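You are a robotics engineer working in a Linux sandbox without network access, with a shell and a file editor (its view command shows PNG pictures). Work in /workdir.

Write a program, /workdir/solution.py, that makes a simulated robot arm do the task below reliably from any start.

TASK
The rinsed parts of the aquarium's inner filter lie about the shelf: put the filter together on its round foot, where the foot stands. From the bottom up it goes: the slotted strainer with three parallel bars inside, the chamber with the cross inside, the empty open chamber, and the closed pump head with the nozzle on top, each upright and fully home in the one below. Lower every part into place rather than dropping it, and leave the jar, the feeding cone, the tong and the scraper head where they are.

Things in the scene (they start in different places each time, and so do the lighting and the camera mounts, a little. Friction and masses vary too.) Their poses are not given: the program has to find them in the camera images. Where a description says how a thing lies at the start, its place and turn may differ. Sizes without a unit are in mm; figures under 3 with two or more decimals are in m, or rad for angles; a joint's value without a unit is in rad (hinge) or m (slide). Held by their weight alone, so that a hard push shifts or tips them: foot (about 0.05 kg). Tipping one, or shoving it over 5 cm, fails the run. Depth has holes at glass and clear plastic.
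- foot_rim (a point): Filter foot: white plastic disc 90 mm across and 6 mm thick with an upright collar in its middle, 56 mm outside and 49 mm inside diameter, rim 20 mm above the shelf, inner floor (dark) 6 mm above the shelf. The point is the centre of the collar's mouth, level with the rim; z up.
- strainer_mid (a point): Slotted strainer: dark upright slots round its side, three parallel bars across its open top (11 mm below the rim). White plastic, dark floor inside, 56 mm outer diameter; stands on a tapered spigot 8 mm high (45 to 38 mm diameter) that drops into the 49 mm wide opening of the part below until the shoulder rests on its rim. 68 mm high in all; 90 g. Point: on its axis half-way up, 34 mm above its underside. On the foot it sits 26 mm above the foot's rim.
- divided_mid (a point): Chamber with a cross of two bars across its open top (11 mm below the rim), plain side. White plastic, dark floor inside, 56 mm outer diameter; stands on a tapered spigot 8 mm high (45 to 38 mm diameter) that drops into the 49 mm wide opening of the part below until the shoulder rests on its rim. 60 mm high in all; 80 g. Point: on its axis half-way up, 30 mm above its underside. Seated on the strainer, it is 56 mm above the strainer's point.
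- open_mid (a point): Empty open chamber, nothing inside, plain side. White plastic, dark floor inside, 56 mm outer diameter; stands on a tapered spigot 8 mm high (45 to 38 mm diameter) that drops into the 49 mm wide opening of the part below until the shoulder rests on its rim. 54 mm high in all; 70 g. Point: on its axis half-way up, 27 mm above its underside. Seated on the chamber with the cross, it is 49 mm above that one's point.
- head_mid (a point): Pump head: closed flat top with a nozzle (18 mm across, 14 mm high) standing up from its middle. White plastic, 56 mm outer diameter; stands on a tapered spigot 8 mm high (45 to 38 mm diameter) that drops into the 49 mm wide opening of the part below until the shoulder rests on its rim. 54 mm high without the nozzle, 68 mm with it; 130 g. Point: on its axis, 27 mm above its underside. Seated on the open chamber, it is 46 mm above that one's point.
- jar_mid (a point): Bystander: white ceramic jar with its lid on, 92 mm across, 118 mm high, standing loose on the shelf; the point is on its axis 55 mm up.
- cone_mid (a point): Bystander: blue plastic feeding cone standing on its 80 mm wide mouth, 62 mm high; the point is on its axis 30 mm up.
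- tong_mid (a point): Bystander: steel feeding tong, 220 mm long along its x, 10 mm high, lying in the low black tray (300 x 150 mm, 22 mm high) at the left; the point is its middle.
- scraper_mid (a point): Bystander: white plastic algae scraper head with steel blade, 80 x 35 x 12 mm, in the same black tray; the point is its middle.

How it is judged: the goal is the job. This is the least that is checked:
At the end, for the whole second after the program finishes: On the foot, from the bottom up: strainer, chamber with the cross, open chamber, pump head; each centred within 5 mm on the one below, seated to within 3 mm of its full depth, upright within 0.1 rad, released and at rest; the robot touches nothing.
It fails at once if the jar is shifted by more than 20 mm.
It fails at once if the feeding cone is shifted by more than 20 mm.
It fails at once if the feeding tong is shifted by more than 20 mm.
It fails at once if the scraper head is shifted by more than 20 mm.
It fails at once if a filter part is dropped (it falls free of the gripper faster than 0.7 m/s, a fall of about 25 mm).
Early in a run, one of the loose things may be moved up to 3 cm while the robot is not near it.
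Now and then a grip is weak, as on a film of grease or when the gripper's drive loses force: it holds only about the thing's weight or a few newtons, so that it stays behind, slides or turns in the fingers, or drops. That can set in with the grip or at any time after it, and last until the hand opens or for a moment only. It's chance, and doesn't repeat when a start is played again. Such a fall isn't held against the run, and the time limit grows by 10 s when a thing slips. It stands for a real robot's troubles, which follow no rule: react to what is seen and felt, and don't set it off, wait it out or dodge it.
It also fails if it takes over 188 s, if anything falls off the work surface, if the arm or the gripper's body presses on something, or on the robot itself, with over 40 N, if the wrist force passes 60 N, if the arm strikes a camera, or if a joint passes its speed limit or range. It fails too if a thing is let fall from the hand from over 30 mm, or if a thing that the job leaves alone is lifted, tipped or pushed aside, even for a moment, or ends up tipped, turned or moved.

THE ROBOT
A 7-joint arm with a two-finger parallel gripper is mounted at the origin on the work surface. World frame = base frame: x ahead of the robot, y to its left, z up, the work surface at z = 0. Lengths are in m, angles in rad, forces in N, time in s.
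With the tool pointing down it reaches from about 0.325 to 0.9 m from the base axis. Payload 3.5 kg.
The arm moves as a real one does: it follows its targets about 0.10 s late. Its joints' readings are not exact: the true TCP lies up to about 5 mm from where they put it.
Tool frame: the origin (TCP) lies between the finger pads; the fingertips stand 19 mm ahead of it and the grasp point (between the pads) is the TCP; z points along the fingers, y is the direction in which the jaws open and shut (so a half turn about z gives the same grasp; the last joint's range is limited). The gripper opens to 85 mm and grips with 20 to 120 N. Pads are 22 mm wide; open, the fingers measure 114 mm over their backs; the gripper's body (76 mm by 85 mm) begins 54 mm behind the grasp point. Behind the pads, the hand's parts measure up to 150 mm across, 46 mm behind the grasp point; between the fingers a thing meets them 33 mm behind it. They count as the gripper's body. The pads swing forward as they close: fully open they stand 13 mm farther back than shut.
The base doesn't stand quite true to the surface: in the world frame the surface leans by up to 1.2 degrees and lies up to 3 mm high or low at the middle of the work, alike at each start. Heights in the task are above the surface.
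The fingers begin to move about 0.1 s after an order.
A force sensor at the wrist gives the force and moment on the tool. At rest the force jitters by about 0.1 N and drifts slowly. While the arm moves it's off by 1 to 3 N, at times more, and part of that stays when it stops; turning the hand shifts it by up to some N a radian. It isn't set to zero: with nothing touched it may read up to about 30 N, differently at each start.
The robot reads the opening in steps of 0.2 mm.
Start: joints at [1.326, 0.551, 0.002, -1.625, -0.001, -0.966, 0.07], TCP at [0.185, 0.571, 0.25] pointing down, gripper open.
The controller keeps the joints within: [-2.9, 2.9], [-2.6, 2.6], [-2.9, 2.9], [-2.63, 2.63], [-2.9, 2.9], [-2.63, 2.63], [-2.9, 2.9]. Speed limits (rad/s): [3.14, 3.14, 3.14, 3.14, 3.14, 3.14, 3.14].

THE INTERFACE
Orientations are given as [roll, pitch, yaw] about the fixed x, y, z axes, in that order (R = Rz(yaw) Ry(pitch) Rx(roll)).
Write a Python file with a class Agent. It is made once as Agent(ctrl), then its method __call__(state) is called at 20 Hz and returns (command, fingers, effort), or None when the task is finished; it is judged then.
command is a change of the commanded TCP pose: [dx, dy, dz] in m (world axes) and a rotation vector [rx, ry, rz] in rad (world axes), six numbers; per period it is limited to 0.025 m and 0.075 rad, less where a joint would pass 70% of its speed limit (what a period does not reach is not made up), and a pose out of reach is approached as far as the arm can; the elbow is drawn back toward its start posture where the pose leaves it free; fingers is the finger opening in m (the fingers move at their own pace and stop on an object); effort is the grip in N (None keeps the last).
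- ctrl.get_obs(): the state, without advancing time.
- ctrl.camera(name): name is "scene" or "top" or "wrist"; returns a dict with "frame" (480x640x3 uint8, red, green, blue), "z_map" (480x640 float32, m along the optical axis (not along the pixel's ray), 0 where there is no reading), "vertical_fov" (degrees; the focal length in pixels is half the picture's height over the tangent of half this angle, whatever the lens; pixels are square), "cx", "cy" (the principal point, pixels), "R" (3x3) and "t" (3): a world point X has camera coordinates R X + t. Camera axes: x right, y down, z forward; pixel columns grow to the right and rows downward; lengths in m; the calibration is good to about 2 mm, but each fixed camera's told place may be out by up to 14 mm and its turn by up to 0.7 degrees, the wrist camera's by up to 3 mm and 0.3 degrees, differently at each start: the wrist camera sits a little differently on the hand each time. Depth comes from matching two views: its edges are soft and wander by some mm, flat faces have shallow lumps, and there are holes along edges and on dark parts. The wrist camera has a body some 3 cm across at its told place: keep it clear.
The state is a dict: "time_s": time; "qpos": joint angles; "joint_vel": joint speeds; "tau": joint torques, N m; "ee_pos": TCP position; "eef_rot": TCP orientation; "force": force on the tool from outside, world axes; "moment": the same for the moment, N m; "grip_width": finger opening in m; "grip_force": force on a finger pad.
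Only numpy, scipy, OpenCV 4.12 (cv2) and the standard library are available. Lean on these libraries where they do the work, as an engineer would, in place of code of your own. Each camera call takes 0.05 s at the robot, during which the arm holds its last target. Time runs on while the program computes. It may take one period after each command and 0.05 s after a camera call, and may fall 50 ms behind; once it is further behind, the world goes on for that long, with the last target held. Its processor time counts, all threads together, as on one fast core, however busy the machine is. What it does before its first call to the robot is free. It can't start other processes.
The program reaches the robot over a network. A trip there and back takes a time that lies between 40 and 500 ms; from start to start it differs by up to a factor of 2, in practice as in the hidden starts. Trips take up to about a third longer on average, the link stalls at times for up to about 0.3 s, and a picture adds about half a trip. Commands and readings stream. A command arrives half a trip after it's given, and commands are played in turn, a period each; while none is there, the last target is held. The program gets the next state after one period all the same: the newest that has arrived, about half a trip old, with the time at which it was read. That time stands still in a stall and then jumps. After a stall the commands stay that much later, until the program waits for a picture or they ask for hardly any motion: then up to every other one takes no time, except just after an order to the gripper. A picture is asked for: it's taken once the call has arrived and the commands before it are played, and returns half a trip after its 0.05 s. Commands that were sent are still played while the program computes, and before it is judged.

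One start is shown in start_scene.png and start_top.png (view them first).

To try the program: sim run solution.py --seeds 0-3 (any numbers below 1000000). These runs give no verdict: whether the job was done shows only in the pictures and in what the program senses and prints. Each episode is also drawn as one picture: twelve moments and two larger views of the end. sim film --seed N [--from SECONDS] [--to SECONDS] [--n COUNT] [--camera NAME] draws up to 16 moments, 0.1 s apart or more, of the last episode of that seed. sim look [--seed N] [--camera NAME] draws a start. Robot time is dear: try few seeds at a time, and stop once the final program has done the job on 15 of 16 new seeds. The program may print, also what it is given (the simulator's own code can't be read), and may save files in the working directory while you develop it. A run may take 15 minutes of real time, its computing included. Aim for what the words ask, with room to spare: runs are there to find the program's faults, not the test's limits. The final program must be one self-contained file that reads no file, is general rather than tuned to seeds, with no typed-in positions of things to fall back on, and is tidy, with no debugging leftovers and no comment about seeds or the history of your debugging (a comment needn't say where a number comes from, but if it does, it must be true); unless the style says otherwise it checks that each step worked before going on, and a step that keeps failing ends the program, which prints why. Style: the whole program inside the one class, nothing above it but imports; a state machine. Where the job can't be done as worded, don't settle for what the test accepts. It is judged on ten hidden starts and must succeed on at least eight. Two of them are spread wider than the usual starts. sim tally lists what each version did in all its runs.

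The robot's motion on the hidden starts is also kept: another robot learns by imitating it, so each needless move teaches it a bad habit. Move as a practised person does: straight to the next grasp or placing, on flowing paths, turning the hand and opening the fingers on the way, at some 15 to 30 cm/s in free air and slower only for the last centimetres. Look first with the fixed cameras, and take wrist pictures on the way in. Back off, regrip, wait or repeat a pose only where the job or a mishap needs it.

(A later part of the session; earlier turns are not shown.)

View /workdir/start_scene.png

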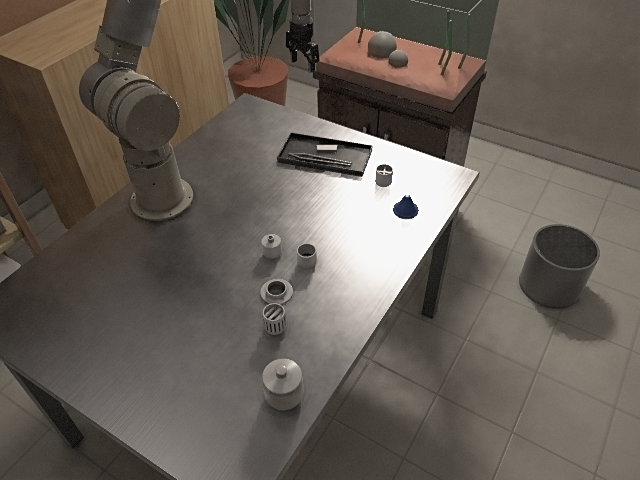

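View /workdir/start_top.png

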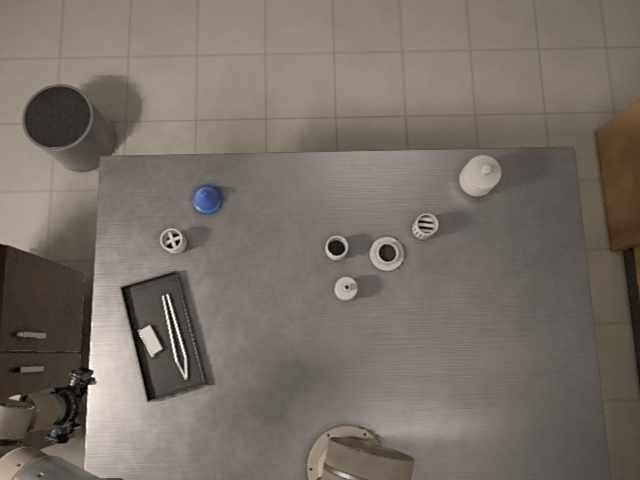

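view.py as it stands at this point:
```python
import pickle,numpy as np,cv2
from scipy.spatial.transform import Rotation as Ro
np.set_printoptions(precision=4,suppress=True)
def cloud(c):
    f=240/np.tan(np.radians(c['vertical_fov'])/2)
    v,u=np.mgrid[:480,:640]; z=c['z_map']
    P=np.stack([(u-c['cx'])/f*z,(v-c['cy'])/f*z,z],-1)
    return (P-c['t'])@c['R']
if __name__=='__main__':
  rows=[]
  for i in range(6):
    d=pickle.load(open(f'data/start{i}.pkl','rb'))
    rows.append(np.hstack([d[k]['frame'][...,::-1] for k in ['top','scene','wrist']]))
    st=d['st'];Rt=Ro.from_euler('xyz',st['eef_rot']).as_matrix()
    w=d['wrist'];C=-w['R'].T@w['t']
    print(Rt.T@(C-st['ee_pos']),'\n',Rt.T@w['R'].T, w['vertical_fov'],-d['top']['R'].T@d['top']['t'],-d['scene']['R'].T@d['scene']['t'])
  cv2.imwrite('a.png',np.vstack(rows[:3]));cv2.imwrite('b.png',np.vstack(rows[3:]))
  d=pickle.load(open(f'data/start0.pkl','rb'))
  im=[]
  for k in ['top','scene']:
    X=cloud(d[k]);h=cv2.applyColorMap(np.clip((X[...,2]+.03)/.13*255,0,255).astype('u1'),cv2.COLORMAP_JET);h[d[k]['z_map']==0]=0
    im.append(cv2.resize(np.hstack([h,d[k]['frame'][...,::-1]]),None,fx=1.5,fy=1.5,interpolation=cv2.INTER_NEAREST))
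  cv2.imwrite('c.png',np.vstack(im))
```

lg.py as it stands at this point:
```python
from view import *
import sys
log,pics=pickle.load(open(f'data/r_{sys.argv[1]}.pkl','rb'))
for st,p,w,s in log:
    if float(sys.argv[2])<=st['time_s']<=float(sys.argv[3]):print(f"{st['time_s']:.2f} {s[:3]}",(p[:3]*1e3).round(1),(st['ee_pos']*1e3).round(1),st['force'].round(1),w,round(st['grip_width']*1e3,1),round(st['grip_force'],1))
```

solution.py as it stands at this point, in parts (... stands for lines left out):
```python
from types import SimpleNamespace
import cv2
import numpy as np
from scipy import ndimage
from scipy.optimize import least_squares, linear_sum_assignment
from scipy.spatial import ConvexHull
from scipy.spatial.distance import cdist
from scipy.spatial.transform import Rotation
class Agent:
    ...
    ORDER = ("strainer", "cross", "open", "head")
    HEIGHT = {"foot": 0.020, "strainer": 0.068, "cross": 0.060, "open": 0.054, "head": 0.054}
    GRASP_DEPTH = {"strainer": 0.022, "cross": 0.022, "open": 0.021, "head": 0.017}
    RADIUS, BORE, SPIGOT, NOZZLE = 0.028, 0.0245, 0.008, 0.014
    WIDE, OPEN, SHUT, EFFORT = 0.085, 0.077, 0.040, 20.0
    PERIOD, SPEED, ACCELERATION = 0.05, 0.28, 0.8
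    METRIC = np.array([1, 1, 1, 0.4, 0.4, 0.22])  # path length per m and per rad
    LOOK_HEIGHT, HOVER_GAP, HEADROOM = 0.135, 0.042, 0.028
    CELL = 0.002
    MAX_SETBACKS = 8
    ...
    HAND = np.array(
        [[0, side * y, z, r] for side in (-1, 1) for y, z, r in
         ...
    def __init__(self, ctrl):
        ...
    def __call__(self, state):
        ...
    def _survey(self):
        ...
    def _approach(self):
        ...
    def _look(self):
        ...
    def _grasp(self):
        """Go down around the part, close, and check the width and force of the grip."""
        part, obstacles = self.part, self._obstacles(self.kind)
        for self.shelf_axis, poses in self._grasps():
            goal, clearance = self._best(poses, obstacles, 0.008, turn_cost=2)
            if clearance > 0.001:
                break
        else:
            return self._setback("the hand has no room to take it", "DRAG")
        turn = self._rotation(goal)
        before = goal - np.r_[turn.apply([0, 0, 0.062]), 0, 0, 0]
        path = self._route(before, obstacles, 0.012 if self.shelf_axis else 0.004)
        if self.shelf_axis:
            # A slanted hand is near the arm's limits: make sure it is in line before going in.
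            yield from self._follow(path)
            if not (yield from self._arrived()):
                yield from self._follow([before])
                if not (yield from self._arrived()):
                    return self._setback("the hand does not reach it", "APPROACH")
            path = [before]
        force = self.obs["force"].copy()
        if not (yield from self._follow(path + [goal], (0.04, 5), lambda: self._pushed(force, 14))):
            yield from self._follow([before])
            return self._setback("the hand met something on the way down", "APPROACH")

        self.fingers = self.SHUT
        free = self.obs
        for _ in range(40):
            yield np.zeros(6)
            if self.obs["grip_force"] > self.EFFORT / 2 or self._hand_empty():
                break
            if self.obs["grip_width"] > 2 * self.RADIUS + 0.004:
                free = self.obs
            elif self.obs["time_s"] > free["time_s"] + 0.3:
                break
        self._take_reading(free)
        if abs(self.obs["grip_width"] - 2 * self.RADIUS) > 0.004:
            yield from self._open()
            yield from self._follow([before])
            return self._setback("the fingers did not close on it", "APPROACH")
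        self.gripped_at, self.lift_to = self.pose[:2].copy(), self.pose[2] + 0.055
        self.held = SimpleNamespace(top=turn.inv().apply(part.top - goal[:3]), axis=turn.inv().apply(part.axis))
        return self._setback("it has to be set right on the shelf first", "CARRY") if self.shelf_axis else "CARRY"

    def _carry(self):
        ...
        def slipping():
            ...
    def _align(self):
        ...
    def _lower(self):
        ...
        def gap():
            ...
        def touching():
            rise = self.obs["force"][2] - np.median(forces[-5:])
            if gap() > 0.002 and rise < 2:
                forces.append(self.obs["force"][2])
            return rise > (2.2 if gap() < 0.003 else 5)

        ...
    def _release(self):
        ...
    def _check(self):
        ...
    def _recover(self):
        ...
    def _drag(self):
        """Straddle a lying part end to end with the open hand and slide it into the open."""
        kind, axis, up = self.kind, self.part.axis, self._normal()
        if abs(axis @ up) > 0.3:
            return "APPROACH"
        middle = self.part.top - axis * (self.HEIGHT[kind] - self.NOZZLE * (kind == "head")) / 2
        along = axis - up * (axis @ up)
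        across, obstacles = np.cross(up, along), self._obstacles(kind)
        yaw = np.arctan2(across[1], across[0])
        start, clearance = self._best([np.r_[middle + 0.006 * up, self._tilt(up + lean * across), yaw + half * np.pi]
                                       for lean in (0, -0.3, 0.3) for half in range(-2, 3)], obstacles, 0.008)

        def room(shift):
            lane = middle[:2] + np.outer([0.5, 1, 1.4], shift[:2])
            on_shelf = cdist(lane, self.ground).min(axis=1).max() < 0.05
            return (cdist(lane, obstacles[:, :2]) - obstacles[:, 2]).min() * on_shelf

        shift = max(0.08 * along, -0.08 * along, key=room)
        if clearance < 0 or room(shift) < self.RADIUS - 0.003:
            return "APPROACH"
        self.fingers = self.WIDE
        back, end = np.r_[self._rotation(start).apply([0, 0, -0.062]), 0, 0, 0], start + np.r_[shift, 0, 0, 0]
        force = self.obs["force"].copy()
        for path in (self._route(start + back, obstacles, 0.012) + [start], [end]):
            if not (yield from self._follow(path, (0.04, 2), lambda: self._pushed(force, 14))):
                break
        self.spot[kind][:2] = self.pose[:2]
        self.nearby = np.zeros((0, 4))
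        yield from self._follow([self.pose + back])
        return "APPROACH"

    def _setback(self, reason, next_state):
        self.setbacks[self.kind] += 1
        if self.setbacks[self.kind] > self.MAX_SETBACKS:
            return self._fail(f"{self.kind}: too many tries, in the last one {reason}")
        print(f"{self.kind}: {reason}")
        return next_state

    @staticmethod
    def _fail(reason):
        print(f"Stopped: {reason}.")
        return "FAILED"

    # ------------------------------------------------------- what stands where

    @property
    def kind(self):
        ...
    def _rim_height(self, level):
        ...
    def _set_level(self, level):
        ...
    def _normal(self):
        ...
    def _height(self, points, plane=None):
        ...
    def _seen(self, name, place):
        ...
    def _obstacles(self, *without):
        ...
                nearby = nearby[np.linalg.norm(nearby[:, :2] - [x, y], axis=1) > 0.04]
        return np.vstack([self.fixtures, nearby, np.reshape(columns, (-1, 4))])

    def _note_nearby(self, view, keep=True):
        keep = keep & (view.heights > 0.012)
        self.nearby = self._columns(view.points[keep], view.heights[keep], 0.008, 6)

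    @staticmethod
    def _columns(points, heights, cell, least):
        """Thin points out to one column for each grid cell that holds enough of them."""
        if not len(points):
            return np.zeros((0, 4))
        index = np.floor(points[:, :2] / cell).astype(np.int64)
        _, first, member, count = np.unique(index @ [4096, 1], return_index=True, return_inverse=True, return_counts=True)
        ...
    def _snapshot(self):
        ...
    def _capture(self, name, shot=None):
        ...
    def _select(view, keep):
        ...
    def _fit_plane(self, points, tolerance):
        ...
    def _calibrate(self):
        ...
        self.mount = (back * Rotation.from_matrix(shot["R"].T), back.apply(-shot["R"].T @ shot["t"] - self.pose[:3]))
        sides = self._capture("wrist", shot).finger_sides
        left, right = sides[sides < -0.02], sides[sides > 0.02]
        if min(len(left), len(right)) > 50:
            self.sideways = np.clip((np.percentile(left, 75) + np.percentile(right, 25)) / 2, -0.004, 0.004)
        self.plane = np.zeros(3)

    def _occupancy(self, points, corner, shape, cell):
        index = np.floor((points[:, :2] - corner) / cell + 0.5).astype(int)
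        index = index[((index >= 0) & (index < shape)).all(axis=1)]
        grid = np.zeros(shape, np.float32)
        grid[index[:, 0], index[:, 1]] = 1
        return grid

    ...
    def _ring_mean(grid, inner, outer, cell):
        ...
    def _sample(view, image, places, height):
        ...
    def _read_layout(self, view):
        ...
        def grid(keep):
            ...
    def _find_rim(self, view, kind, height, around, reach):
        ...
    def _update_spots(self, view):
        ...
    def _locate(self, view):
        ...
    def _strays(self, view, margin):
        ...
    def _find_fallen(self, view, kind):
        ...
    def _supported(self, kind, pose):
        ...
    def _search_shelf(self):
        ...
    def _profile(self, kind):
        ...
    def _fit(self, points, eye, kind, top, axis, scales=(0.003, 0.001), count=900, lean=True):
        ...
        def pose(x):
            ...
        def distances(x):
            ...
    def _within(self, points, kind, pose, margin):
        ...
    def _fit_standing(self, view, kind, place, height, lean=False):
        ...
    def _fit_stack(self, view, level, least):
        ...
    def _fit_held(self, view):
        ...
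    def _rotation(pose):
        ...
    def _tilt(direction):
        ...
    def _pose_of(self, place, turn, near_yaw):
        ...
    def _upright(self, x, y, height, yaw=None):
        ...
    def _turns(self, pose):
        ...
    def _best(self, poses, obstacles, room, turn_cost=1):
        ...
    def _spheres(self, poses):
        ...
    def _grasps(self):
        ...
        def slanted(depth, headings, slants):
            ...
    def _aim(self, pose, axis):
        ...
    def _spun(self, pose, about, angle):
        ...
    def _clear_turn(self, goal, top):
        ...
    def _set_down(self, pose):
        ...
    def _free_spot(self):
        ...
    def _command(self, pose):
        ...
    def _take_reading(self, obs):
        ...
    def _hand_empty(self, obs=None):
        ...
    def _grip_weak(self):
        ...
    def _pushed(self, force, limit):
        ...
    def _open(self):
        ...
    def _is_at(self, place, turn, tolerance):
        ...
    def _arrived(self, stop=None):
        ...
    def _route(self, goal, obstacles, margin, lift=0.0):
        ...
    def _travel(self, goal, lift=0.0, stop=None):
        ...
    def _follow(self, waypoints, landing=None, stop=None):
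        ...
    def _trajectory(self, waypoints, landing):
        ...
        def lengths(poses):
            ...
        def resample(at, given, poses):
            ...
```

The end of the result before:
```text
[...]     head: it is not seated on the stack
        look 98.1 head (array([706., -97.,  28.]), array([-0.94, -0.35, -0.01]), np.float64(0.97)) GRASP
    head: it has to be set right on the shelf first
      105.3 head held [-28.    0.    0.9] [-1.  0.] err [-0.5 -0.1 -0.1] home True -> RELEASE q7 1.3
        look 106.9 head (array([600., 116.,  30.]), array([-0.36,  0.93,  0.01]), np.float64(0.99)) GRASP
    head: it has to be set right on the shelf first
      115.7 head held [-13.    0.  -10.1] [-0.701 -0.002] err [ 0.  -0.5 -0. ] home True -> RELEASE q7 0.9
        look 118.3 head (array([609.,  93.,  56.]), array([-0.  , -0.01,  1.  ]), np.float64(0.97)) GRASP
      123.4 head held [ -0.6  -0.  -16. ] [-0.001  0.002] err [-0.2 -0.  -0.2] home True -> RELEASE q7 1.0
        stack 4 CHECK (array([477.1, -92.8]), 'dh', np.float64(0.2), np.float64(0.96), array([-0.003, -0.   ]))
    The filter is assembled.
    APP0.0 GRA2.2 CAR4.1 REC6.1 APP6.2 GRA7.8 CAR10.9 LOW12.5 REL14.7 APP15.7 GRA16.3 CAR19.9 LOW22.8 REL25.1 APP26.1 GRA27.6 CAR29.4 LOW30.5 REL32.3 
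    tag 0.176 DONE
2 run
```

```bash
cd /workdir; python3 - <<'E'
s=open('solution.py').read()
def rep(a,b,n=1):
    global s
    assert s.count(a)==n,(s.count(a),a)
    s=s.replace(a,b)
def block(start,end,new):
    global s
    i=s.index(start);j=s.index(end,i);s=s[:i]+new+s[j:]
rep("for lean in (0, -0.3, 0.3) for half in range(-2, 3)], obstacles, 0.008)","for lean in (0, -0.3, 0.3, -0.7, 0.7) for half in range(-2, 3)],\n                                      obstacles, 0.008)")
block("        free = self.obs\n","        if abs(self.obs[\"grip_width\"]",'''        for _ in range(30):
            yield np.zeros(6)
            if self.obs["grip_force"] > self.EFFORT / 2 or self._hand_empty():
                break
        self._take_reading(self.obs)
''')
rep("if gap() > 0.002 and rise < 2:","if gap() > 0.002 and rise < 3.5:")
rep("check the width and force of the grip","check the width of the grip")
rep("    def _occupancy(self, points","    @staticmethod\n    def _occupancy(points")
open('solution.py','w').write(s)
E
awk 'length>120{print FILENAME": "FNR": "length}' solution.py; python3 -m pyflakes solution.py 2>&1 | head; sed -n 1,345p solution.py
cat > plot.py <<'E'
from view import *
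import sys
log,_=pickle.load(open(f'data/r_{sys.argv[1]}.pkl','rb'))
t=np.array([l[0]['time_s'] for l in log]);P=np.array([l[0]['ee_pos'] for l in log]);yaw=np.array([l[1][5] for l in log]);w=np.array([l[0]['grip_width'] for l in log])
k=np.r_[True,np.diff(t)>0];t,P,yaw,w=t[k],P[k],yaw[k],w[k];v=np.linalg.norm(np.gradient(P,t,axis=0),axis=1)
im=np.full((900,1600,3),255,'u1')
def pl(x,y,c):cv2.polylines(im,[np.c_[x,y].astype('i4')],False,c,1,cv2.LINE_AA)
x=t/t[-1]*1590
pl(x,300-v*900,(0,0,200));pl(x,300-P[:,2]*900,(200,0,0));pl(x,380-yaw*40,(0,150,0));pl(x,500-w*1000,(0,0,0))
pl(500-P[:,1]*900,880-P[:,2]*1100,(200,0,0));pl(1250-P[:,1]*550,900-P[:,0]*550,(0,0,0))
cv2.imwrite('a.png',im)
E
python3 plot.py 6.926
```

View /workdir/a.png

```text
solution.py: 415: 122
solution.py: 640: 131
solution.py: 649: 122
from types import SimpleNamespace

import cv2
import numpy as np
from scipy import ndimage
from scipy.optimize import least_squares, linear_sum_assignment
from scipy.spatial import ConvexHull
from scipy.spatial.distance import cdist
from scipy.spatial.transform import Rotation


class Agent:
    """Stacks the four parts of the filter on its foot.

    A state machine. Each state is a generator that yields one motion command per
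    period and returns the name of the next state:

        SURVEY -> APPROACH -> LOOK -> GRASP -> CARRY -> ALIGN -> LOWER -> RELEASE
        RELEASE -> APPROACH (next part) or CHECK -> DONE

    A lost part leads to RECOVER, a doubtful placing to CHECK, and a step that keeps
    failing to FAILED. A part that has fallen over is first stood up on the shelf,
    after a DRAG into the open if it lies where the fingers cannot get around it.

    A hand pose is [x, y, z, tilt about x, tilt about y, yaw]. A part's pose is the
    centre of its top and its axis. Obstacles are upright columns [x, y, radius,
    height above the shelf].
    """

    ORDER = ("strainer", "cross", "open", "head")
    HEIGHT = {"foot": 0.020, "strainer": 0.068, "cross": 0.060, "open": 0.054, "head": 0.054}
    GRASP_DEPTH = {"strainer": 0.022, "cross": 0.022, "open": 0.021, "head": 0.017}
    RADIUS, BORE, SPIGOT, NOZZLE = 0.028, 0.0245, 0.008, 0.014

    WIDE, OPEN, SHUT, EFFORT = 0.085, 0.077, 0.040, 20.0
    PERIOD, SPEED, ACCELERATION = 0.05, 0.28, 0.8
    METRIC = np.array([1, 1, 1, 0.4, 0.4, 0.22])  # path length per m and per rad
    LOOK_HEIGHT, HOVER_GAP, HEADROOM = 0.135, 0.042, 0.028
    CELL = 0.002
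    MAX_SETBACKS = 8

    # Spheres [x, y, z, radius] in the tool frame around the hand, camera and wrist.
    HAND = np.array(
        [[0, side * y, z, r] for side in (-1, 1) for y, z, r in
         ((0.044, 0.003, 0.012), (0.047, -0.018, 0.016), (0.055, -0.046, 0.021), (0.030, -0.080, 0.032))]
        + [[0, 0, -0.088, 0.042], [0, 0, -0.130, 0.044], [0, 0, -0.180, 0.047], [0, 0, -0.260, 0.065],
           [0.074, 0, -0.124, 0.026]])

    def __init__(self, ctrl):
        self.ctrl = ctrl
        self.states = {
            "SURVEY": self._survey, "APPROACH": self._approach, "LOOK": self._look,
            "GRASP": self._grasp, "CARRY": self._carry, "ALIGN": self._align,
            "LOWER": self._lower, "RELEASE": self._release, "CHECK": self._check,
            "RECOVER": self._recover, "DRAG": self._drag,
        }
        self.state = "SURVEY"
        self.step = self._survey()
        self.obs = None
        self.pose = None             # commanded hand pose
        self.fingers = self.OPEN
        self.mount = None            # wrist camera in the tool frame: rotation, place
        self.sideways = 0.0          # error of that place along the jaws
        self.plane = np.zeros(3)     # shelf: z = plane . (x, y, 1)
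        self.ground = None           # spots well inside the shelf's edge
        self.fixtures = None         # bystanders, from the top camera
        self.nearby = np.zeros((0, 4))  # whatever the last wrist picture showed
        self.spot = {}               # x, y and top height of the foot and each part
        self.surveyed = {}           # where the top camera put things not yet seen closely
        self.errors = []             # the top camera's errors found so far
        self.level = 0               # number of parts seated
        self.part = None             # pose of the part to be grasped
        self.held = None             # pose of the held part in the tool frame
        self.shelf_axis = None       # for a part bound for the shelf: is it to "stand" or "lie"
        self.goal = None             # hand pose at which the held part is home
        self.home = False            # the last lowering ended in contact where expected
        self.gripped_at = None       # where the fingers last felt the part
        self.lift_to = 0.0           # height to which it is lifted straight up
        self.stack_in_doubt = False
        self.setbacks = dict.fromkeys(self.ORDER, 0)

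    def __call__(self, state):
        self.obs = state
        if self.held is not None and not self._hand_empty():
            self.gripped_at = state["ee_pos"][:2].copy()
        while self.state in self.states:
            try:
                return next(self.step), self.fingers, self.EFFORT
            except StopIteration as end:
                self.state = end.value
                if self.state in self.states:
                    self.step = self.states[self.state]()
        return None

    # ------------------------------------------------------------------ states

    def _survey(self):
        """Find everything with the top camera and learn how the wrist camera sits."""
        self.pose = np.zeros(6)
        self.pose[5] = self.obs["eef_rot"][2]
        for _ in range(3):
            if self._read_layout(self._capture("top")):
                self._calibrate()
                return "APPROACH"
            yield np.zeros(6)
        return self._fail("the top camera does not show the foot and four parts")

    def _approach(self):
        """Bring the open hand over the next part, already turned for the grasp."""
        x, y, top = self.spot[self.kind]
        self.fingers, self.shelf_axis = self.OPEN, None
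        at_part = self._upright(x, y, top - self.GRASP_DEPTH[self.kind])
        yaw = self._best(self._turns(at_part), self._obstacles(self.kind), 0.025)[0][5]
        yield from self._travel(self._upright(x, y, max(self.LOOK_HEIGHT, top + 0.05), yaw))
        return "LOOK"

    def _look(self):
        """Measure the part with the wrist camera and confirm that it is the right one."""
        kind = self.kind
        view = yield from self._snapshot()
        self.part = self._locate(view)
        if self.part is None:
            if np.linalg.norm(self.spot[kind][:2] - self.pose[:2]) < 0.03:
                self._search_shelf()
            return self._setback("it is not where it was expected", "APPROACH")
        return "GRASP" if np.linalg.norm(self.spot[kind][:2] - self.pose[:2]) < 0.08 else "APPROACH"

    def _grasp(self):
        """Go down around the part, close, and check the width of the grip."""
        part, obstacles = self.part, self._obstacles(self.kind)
        for self.shelf_axis, poses in self._grasps():
            goal, clearance = self._best(poses, obstacles, 0.008, turn_cost=2)
            if clearance > 0.001:
                break
        else:
            return self._setback("the hand has no room to take it", "DRAG")
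        turn = self._rotation(goal)
        before = goal - np.r_[turn.apply([0, 0, 0.062]), 0, 0, 0]
        path = self._route(before, obstacles, 0.012 if self.shelf_axis else 0.004)
        if self.shelf_axis:
            # A slanted hand is near the arm's limits: make sure it is in line before going in.
            yield from self._follow(path)
            if not (yield from self._arrived()):
                yield from self._follow([before])
                if not (yield from self._arrived()):
                    return self._setback("the hand does not reach it", "APPROACH")
            path = [before]
        force = self.obs["force"].copy()
        if not (yield from self._follow(path + [goal], (0.04, 5), lambda: self._pushed(force, 14))):
            yield from self._follow([before])
            return self._setback("the hand met something on the way down", "APPROACH")

        self.fingers = self.SHUT
        for _ in range(30):
            yield np.zeros(6)
            if self.obs["grip_force"] > self.EFFORT / 2 or self._hand_empty():
                break
        self._take_reading(self.obs)
        if abs(self.obs["grip_width"] - 2 * self.RADIUS) > 0.004:
            yield from self._open()
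            yield from self._follow([before])
            return self._setback("the fingers did not close on it", "APPROACH")
        self.gripped_at, self.lift_to = self.pose[:2].copy(), self.pose[2] + 0.055
        self.held = SimpleNamespace(top=turn.inv().apply(part.top - goal[:3]), axis=turn.inv().apply(part.axis))
        return self._setback("it has to be set right on the shelf first", "CARRY") if self.shelf_axis else "CARRY"

    def _carry(self):
        """Lift the part and bring it over the stack, or over a free spot of the shelf."""
        start, up = self.pose[:3].copy(), self._normal()
        if self.shelf_axis:
            hover = self._free_spot()
            hover[:3] += self.HOVER_GAP * up
        else:
            x, y, top = self.spot["foot"]
            rest = self._upright(x, y, top + self.HEIGHT[self.kind] - self.SPIGOT - self.GRASP_DEPTH[self.kind])
            hover = self._best(self._turns(rest), self._obstacles(self.kind, "foot"), 0.025)[0]
            hover[:3] += (self.HOVER_GAP + self.SPIGOT) * up
            if self.level == 0:
                # The foot's place is only roughly known: stay where the part hides less of it.
                hover[:3] += self._rotation(hover).apply([-0.018, 0, -0.012])

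        def slipping():
            return (self._grip_weak() and not self.shelf_axis and np.linalg.norm(self.pose[:3] - start) > 0.035
                    and np.linalg.norm(self.pose[:3] - hover[:3]) > 0.06)

        lift = max(0, self.lift_to - start[2])
        return "ALIGN" if (yield from self._travel(hover, lift, slipping)) else "RECOVER"

    def _align(self):
        """Measure the held part and the rim below it in one picture."""
        view = yield from self._snapshot()
        if self._hand_empty(self.ctrl.get_obs()):
            return "RECOVER"
        held = self._fit_held(view)
        if held is None and not self.shelf_axis:
            self.shelf_axis = "stand"
            return self._setback("it sits unclearly in the hand", "CARRY")
        self.held = held or self.held
        in_world = SimpleNamespace(top=view.tool + view.turn.apply(self.held.top), axis=view.turn.apply(self.held.axis))
        rest = ~self._within(view.points, self.kind, in_world, 0.008)
        self._note_nearby(view, rest)
        if self.shelf_axis:
            self.goal = self._set_down(self.pose)
            return "LOWER"

        rim = self._fit_stack(self._select(view, rest), self.level, 0.3)
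        if rim is None:
            if self.level == 0 and self.setbacks[self.kind] < 3:
                back = np.r_[self._rotation(self.pose).apply([-0.025, 0, -0.025]), 0, 0, 0]
                if not (yield from self._travel(self.pose + back)):
                    return "RECOVER"
                return self._setback("the foot is hidden", "ALIGN")
            self.shelf_axis, self.stack_in_doubt = "stand", True
            return self._setback("the stack under it is not as it should be", "CARRY")
        self._seen("foot", rim.top[:2])
        goal = self._aim(self.pose, self._normal())
        top = rim.top + self._normal() * (self.HEIGHT[self.kind] - self.SPIGOT)
        goal[:3] = top - self._rotation(goal).apply(self.held.top)
        self.goal = self._clear_turn(goal, top)
        return "LOWER"

    def _lower(self):
        """Lower the part until the wrist feels it resting on what is below."""
        up = np.r_[self._normal(), 0, 0, 0]
        forces = [self.obs["force"][2]]

        def gap():
            return (self.obs["ee_pos"] - self.goal[:3]) @ up[:3]

        def touching():
            rise = self.obs["force"][2] - np.median(forces[-5:])
            if gap() > 0.002 and rise < 3.5:
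                forces.append(self.obs["force"][2])
            return rise > (2.2 if gap() < 0.003 else 5)

        above = np.clip((self.pose - self.goal) @ up - 0.012, 0.018, 0.035)
        path = [self.goal + above * up, self.goal + (0.002 if self.shelf_axis else -0.0003) * up]
        yield from self._follow(path, (0.012, 3), touching)
        for _ in range(80):
            if touching() or self._hand_empty() or gap() < -0.003:
                break
            # The command never leads the arm by much, whatever the link's delay.
            lead = (self.obs["ee_pos"] - self.pose[:3]) @ up[:3]
            yield self._command(self.pose - up * np.clip(0.0012 - lead, 0, 0.0003))
        if self._hand_empty():
            return "RECOVER"
        touched, early = touching(), gap() > 0.0025
        self.home = touched and abs(gap()) < 0.0025
        yield self._command(self.pose + up * max(0, (self.obs["ee_pos"] - self.pose[:3]) @ up[:3] - 0.0003))
        if early and not (touched and self.shelf_axis):
            if not (yield from self._follow([self.pose + self.HOVER_GAP * up])):
                return "RECOVER"
            return self._setback("it stopped short of its seat", "ALIGN")
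        return "RELEASE"

    def _release(self):
        """Let go, and go on if the part was felt to be home."""
        kind = self.kind
        top = self.pose[:3] + self._rotation(self.pose).apply(self.held.top)
        if not (yield from self._open()):
            return self._fail("the fingers do not open")
        if self.shelf_axis:
            self.spot[kind] = np.r_[top[:2], self.HEIGHT[kind]]
            yield from self._follow([self.pose - np.r_[self._rotation(self.pose).apply([0, 0, 0.07]), 0, 0, 0]])
            return "CHECK" if self.stack_in_doubt else "APPROACH"
        self.spot[kind] = np.r_[top[:2], self._height(top)]
        if self.home and self.level < len(self.ORDER) - 1:
            self._set_level(self.level + 1)
            return "APPROACH"
        return "CHECK"

    def _check(self):
        """Look at the stack from above and count the parts that are properly seated."""
        self.stack_in_doubt = False
        x, y, _ = self.spot["foot"]
        yield from self._travel(self._upright(x, y, self._rim_height(self.level + 1) + 0.065))
        view = yield from self._snapshot()
        self._note_nearby(view)
        over = view.heights[np.linalg.norm(view.points[:, :2] - [x, y], axis=1) < 0.032]
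        top = np.sort(over)[-30] if len(over) >= 30 else 0.0
        level = self.level + 1
        while level > 0 and top < self._rim_height(level) - 0.012:
            level -= 1
        rim = self._fit_stack(view, level, 0.55)
        if rim is not None:
            self._seen("foot", rim.top[:2])
        elif level > 0 and (level > self.level or top < self._rim_height(level) + 0.015):
            level -= 1
        for kind in self.ORDER[level:self.level]:
            self.spot[kind] = np.array([x, y, max(top, self.HEIGHT[kind])])
        grown = level > self.level
        self._set_level(level)
        if level == len(self.ORDER):
            print("The filter is assembled.")
            return "DONE"
        if grown:
            return "APPROACH"
        self._locate(view)
        return self._setback("it is not seated on the stack", "APPROACH")

    def _recover(self):
        """The grip gave way: put the part down if it is still there, or else look for it."""
        if not self._hand_empty(self.ctrl.get_obs()):
            yield from self._arrived(self._hand_empty)
            if not self._hand_empty():
                self.shelf_axis = self.shelf_axis or ("stand" if self._grip_weak() else None)
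                return self._setback("the grip weakened", "CARRY")
        self.held, self.shelf_axis, self.fingers = None, None, self.OPEN
        lifted = np.linalg.norm(self.gripped_at - self.spot[self.kind][:2]) > 0.015
        distance = np.linalg.norm(self.gripped_at - self.spot["foot"][:2])
        top = self._rim_height(self.level + 1) if distance < 0.06 else self.HEIGHT[self.kind]
        self.spot[self.kind] = np.r_[self.gripped_at, top]
        in_doubt = self.stack_in_doubt or distance < 0.06 or (lifted and distance < 0.1 and self.level > 0)
        return self._setback("it slipped out of the hand", "CHECK" if in_doubt else "APPROACH")

    def _drag(self):
        """Straddle a lying part end to end with the open hand and slide it into the open."""
        kind, axis, up = self.kind, self.part.axis, self._normal()
        if abs(axis @ up) > 0.3:
            return "APPROACH"
        middle = self.part.top - axis * (self.HEIGHT[kind] - self.NOZZLE * (kind == "head")) / 2
        along = axis - up * (axis @ up)
        across, obstacles = np.cross(up, along), self._obstacles(kind)
        yaw = np.arctan2(across[1], across[0])
        start, clearance = self._best([np.r_[middle + 0.006 * up, self._tilt(up + lean * across), yaw + half * np.pi]
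                                       for lean in (0, -0.3, 0.3, -0.7, 0.7) for half in range(-2, 3)],
                                      obstacles, 0.008)

        def room(shift):
            lane = middle[:2] + np.outer([0.5, 1, 1.4], shift[:2])
            on_shelf = cdist(lane, self.ground).min(axis=1).max() < 0.05
            return (cdist(lane, obstacles[:, :2]) - obstacles[:, 2]).min() * on_shelf

        shift = max(0.08 * along, -0.08 * along, key=room)
        if clearance < 0 or room(shift) < self.RADIUS - 0.003:
            return "APPROACH"
        self.fingers = self.WIDE
        back, end = np.r_[self._rotation(start).apply([0, 0, -0.062]), 0, 0, 0], start + np.r_[shift, 0, 0, 0]
        force = self.obs["force"].copy()
        for path in (self._route(start + back, obstacles, 0.012) + [start], [end]):
            if not (yield from self._follow(path, (0.04, 2), lambda: self._pushed(force, 14))):
                break
        self.spot[kind][:2] = self.pose[:2]
        self.nearby = np.zeros((0, 4))
        yield from self._follow([self.pose + back])
```

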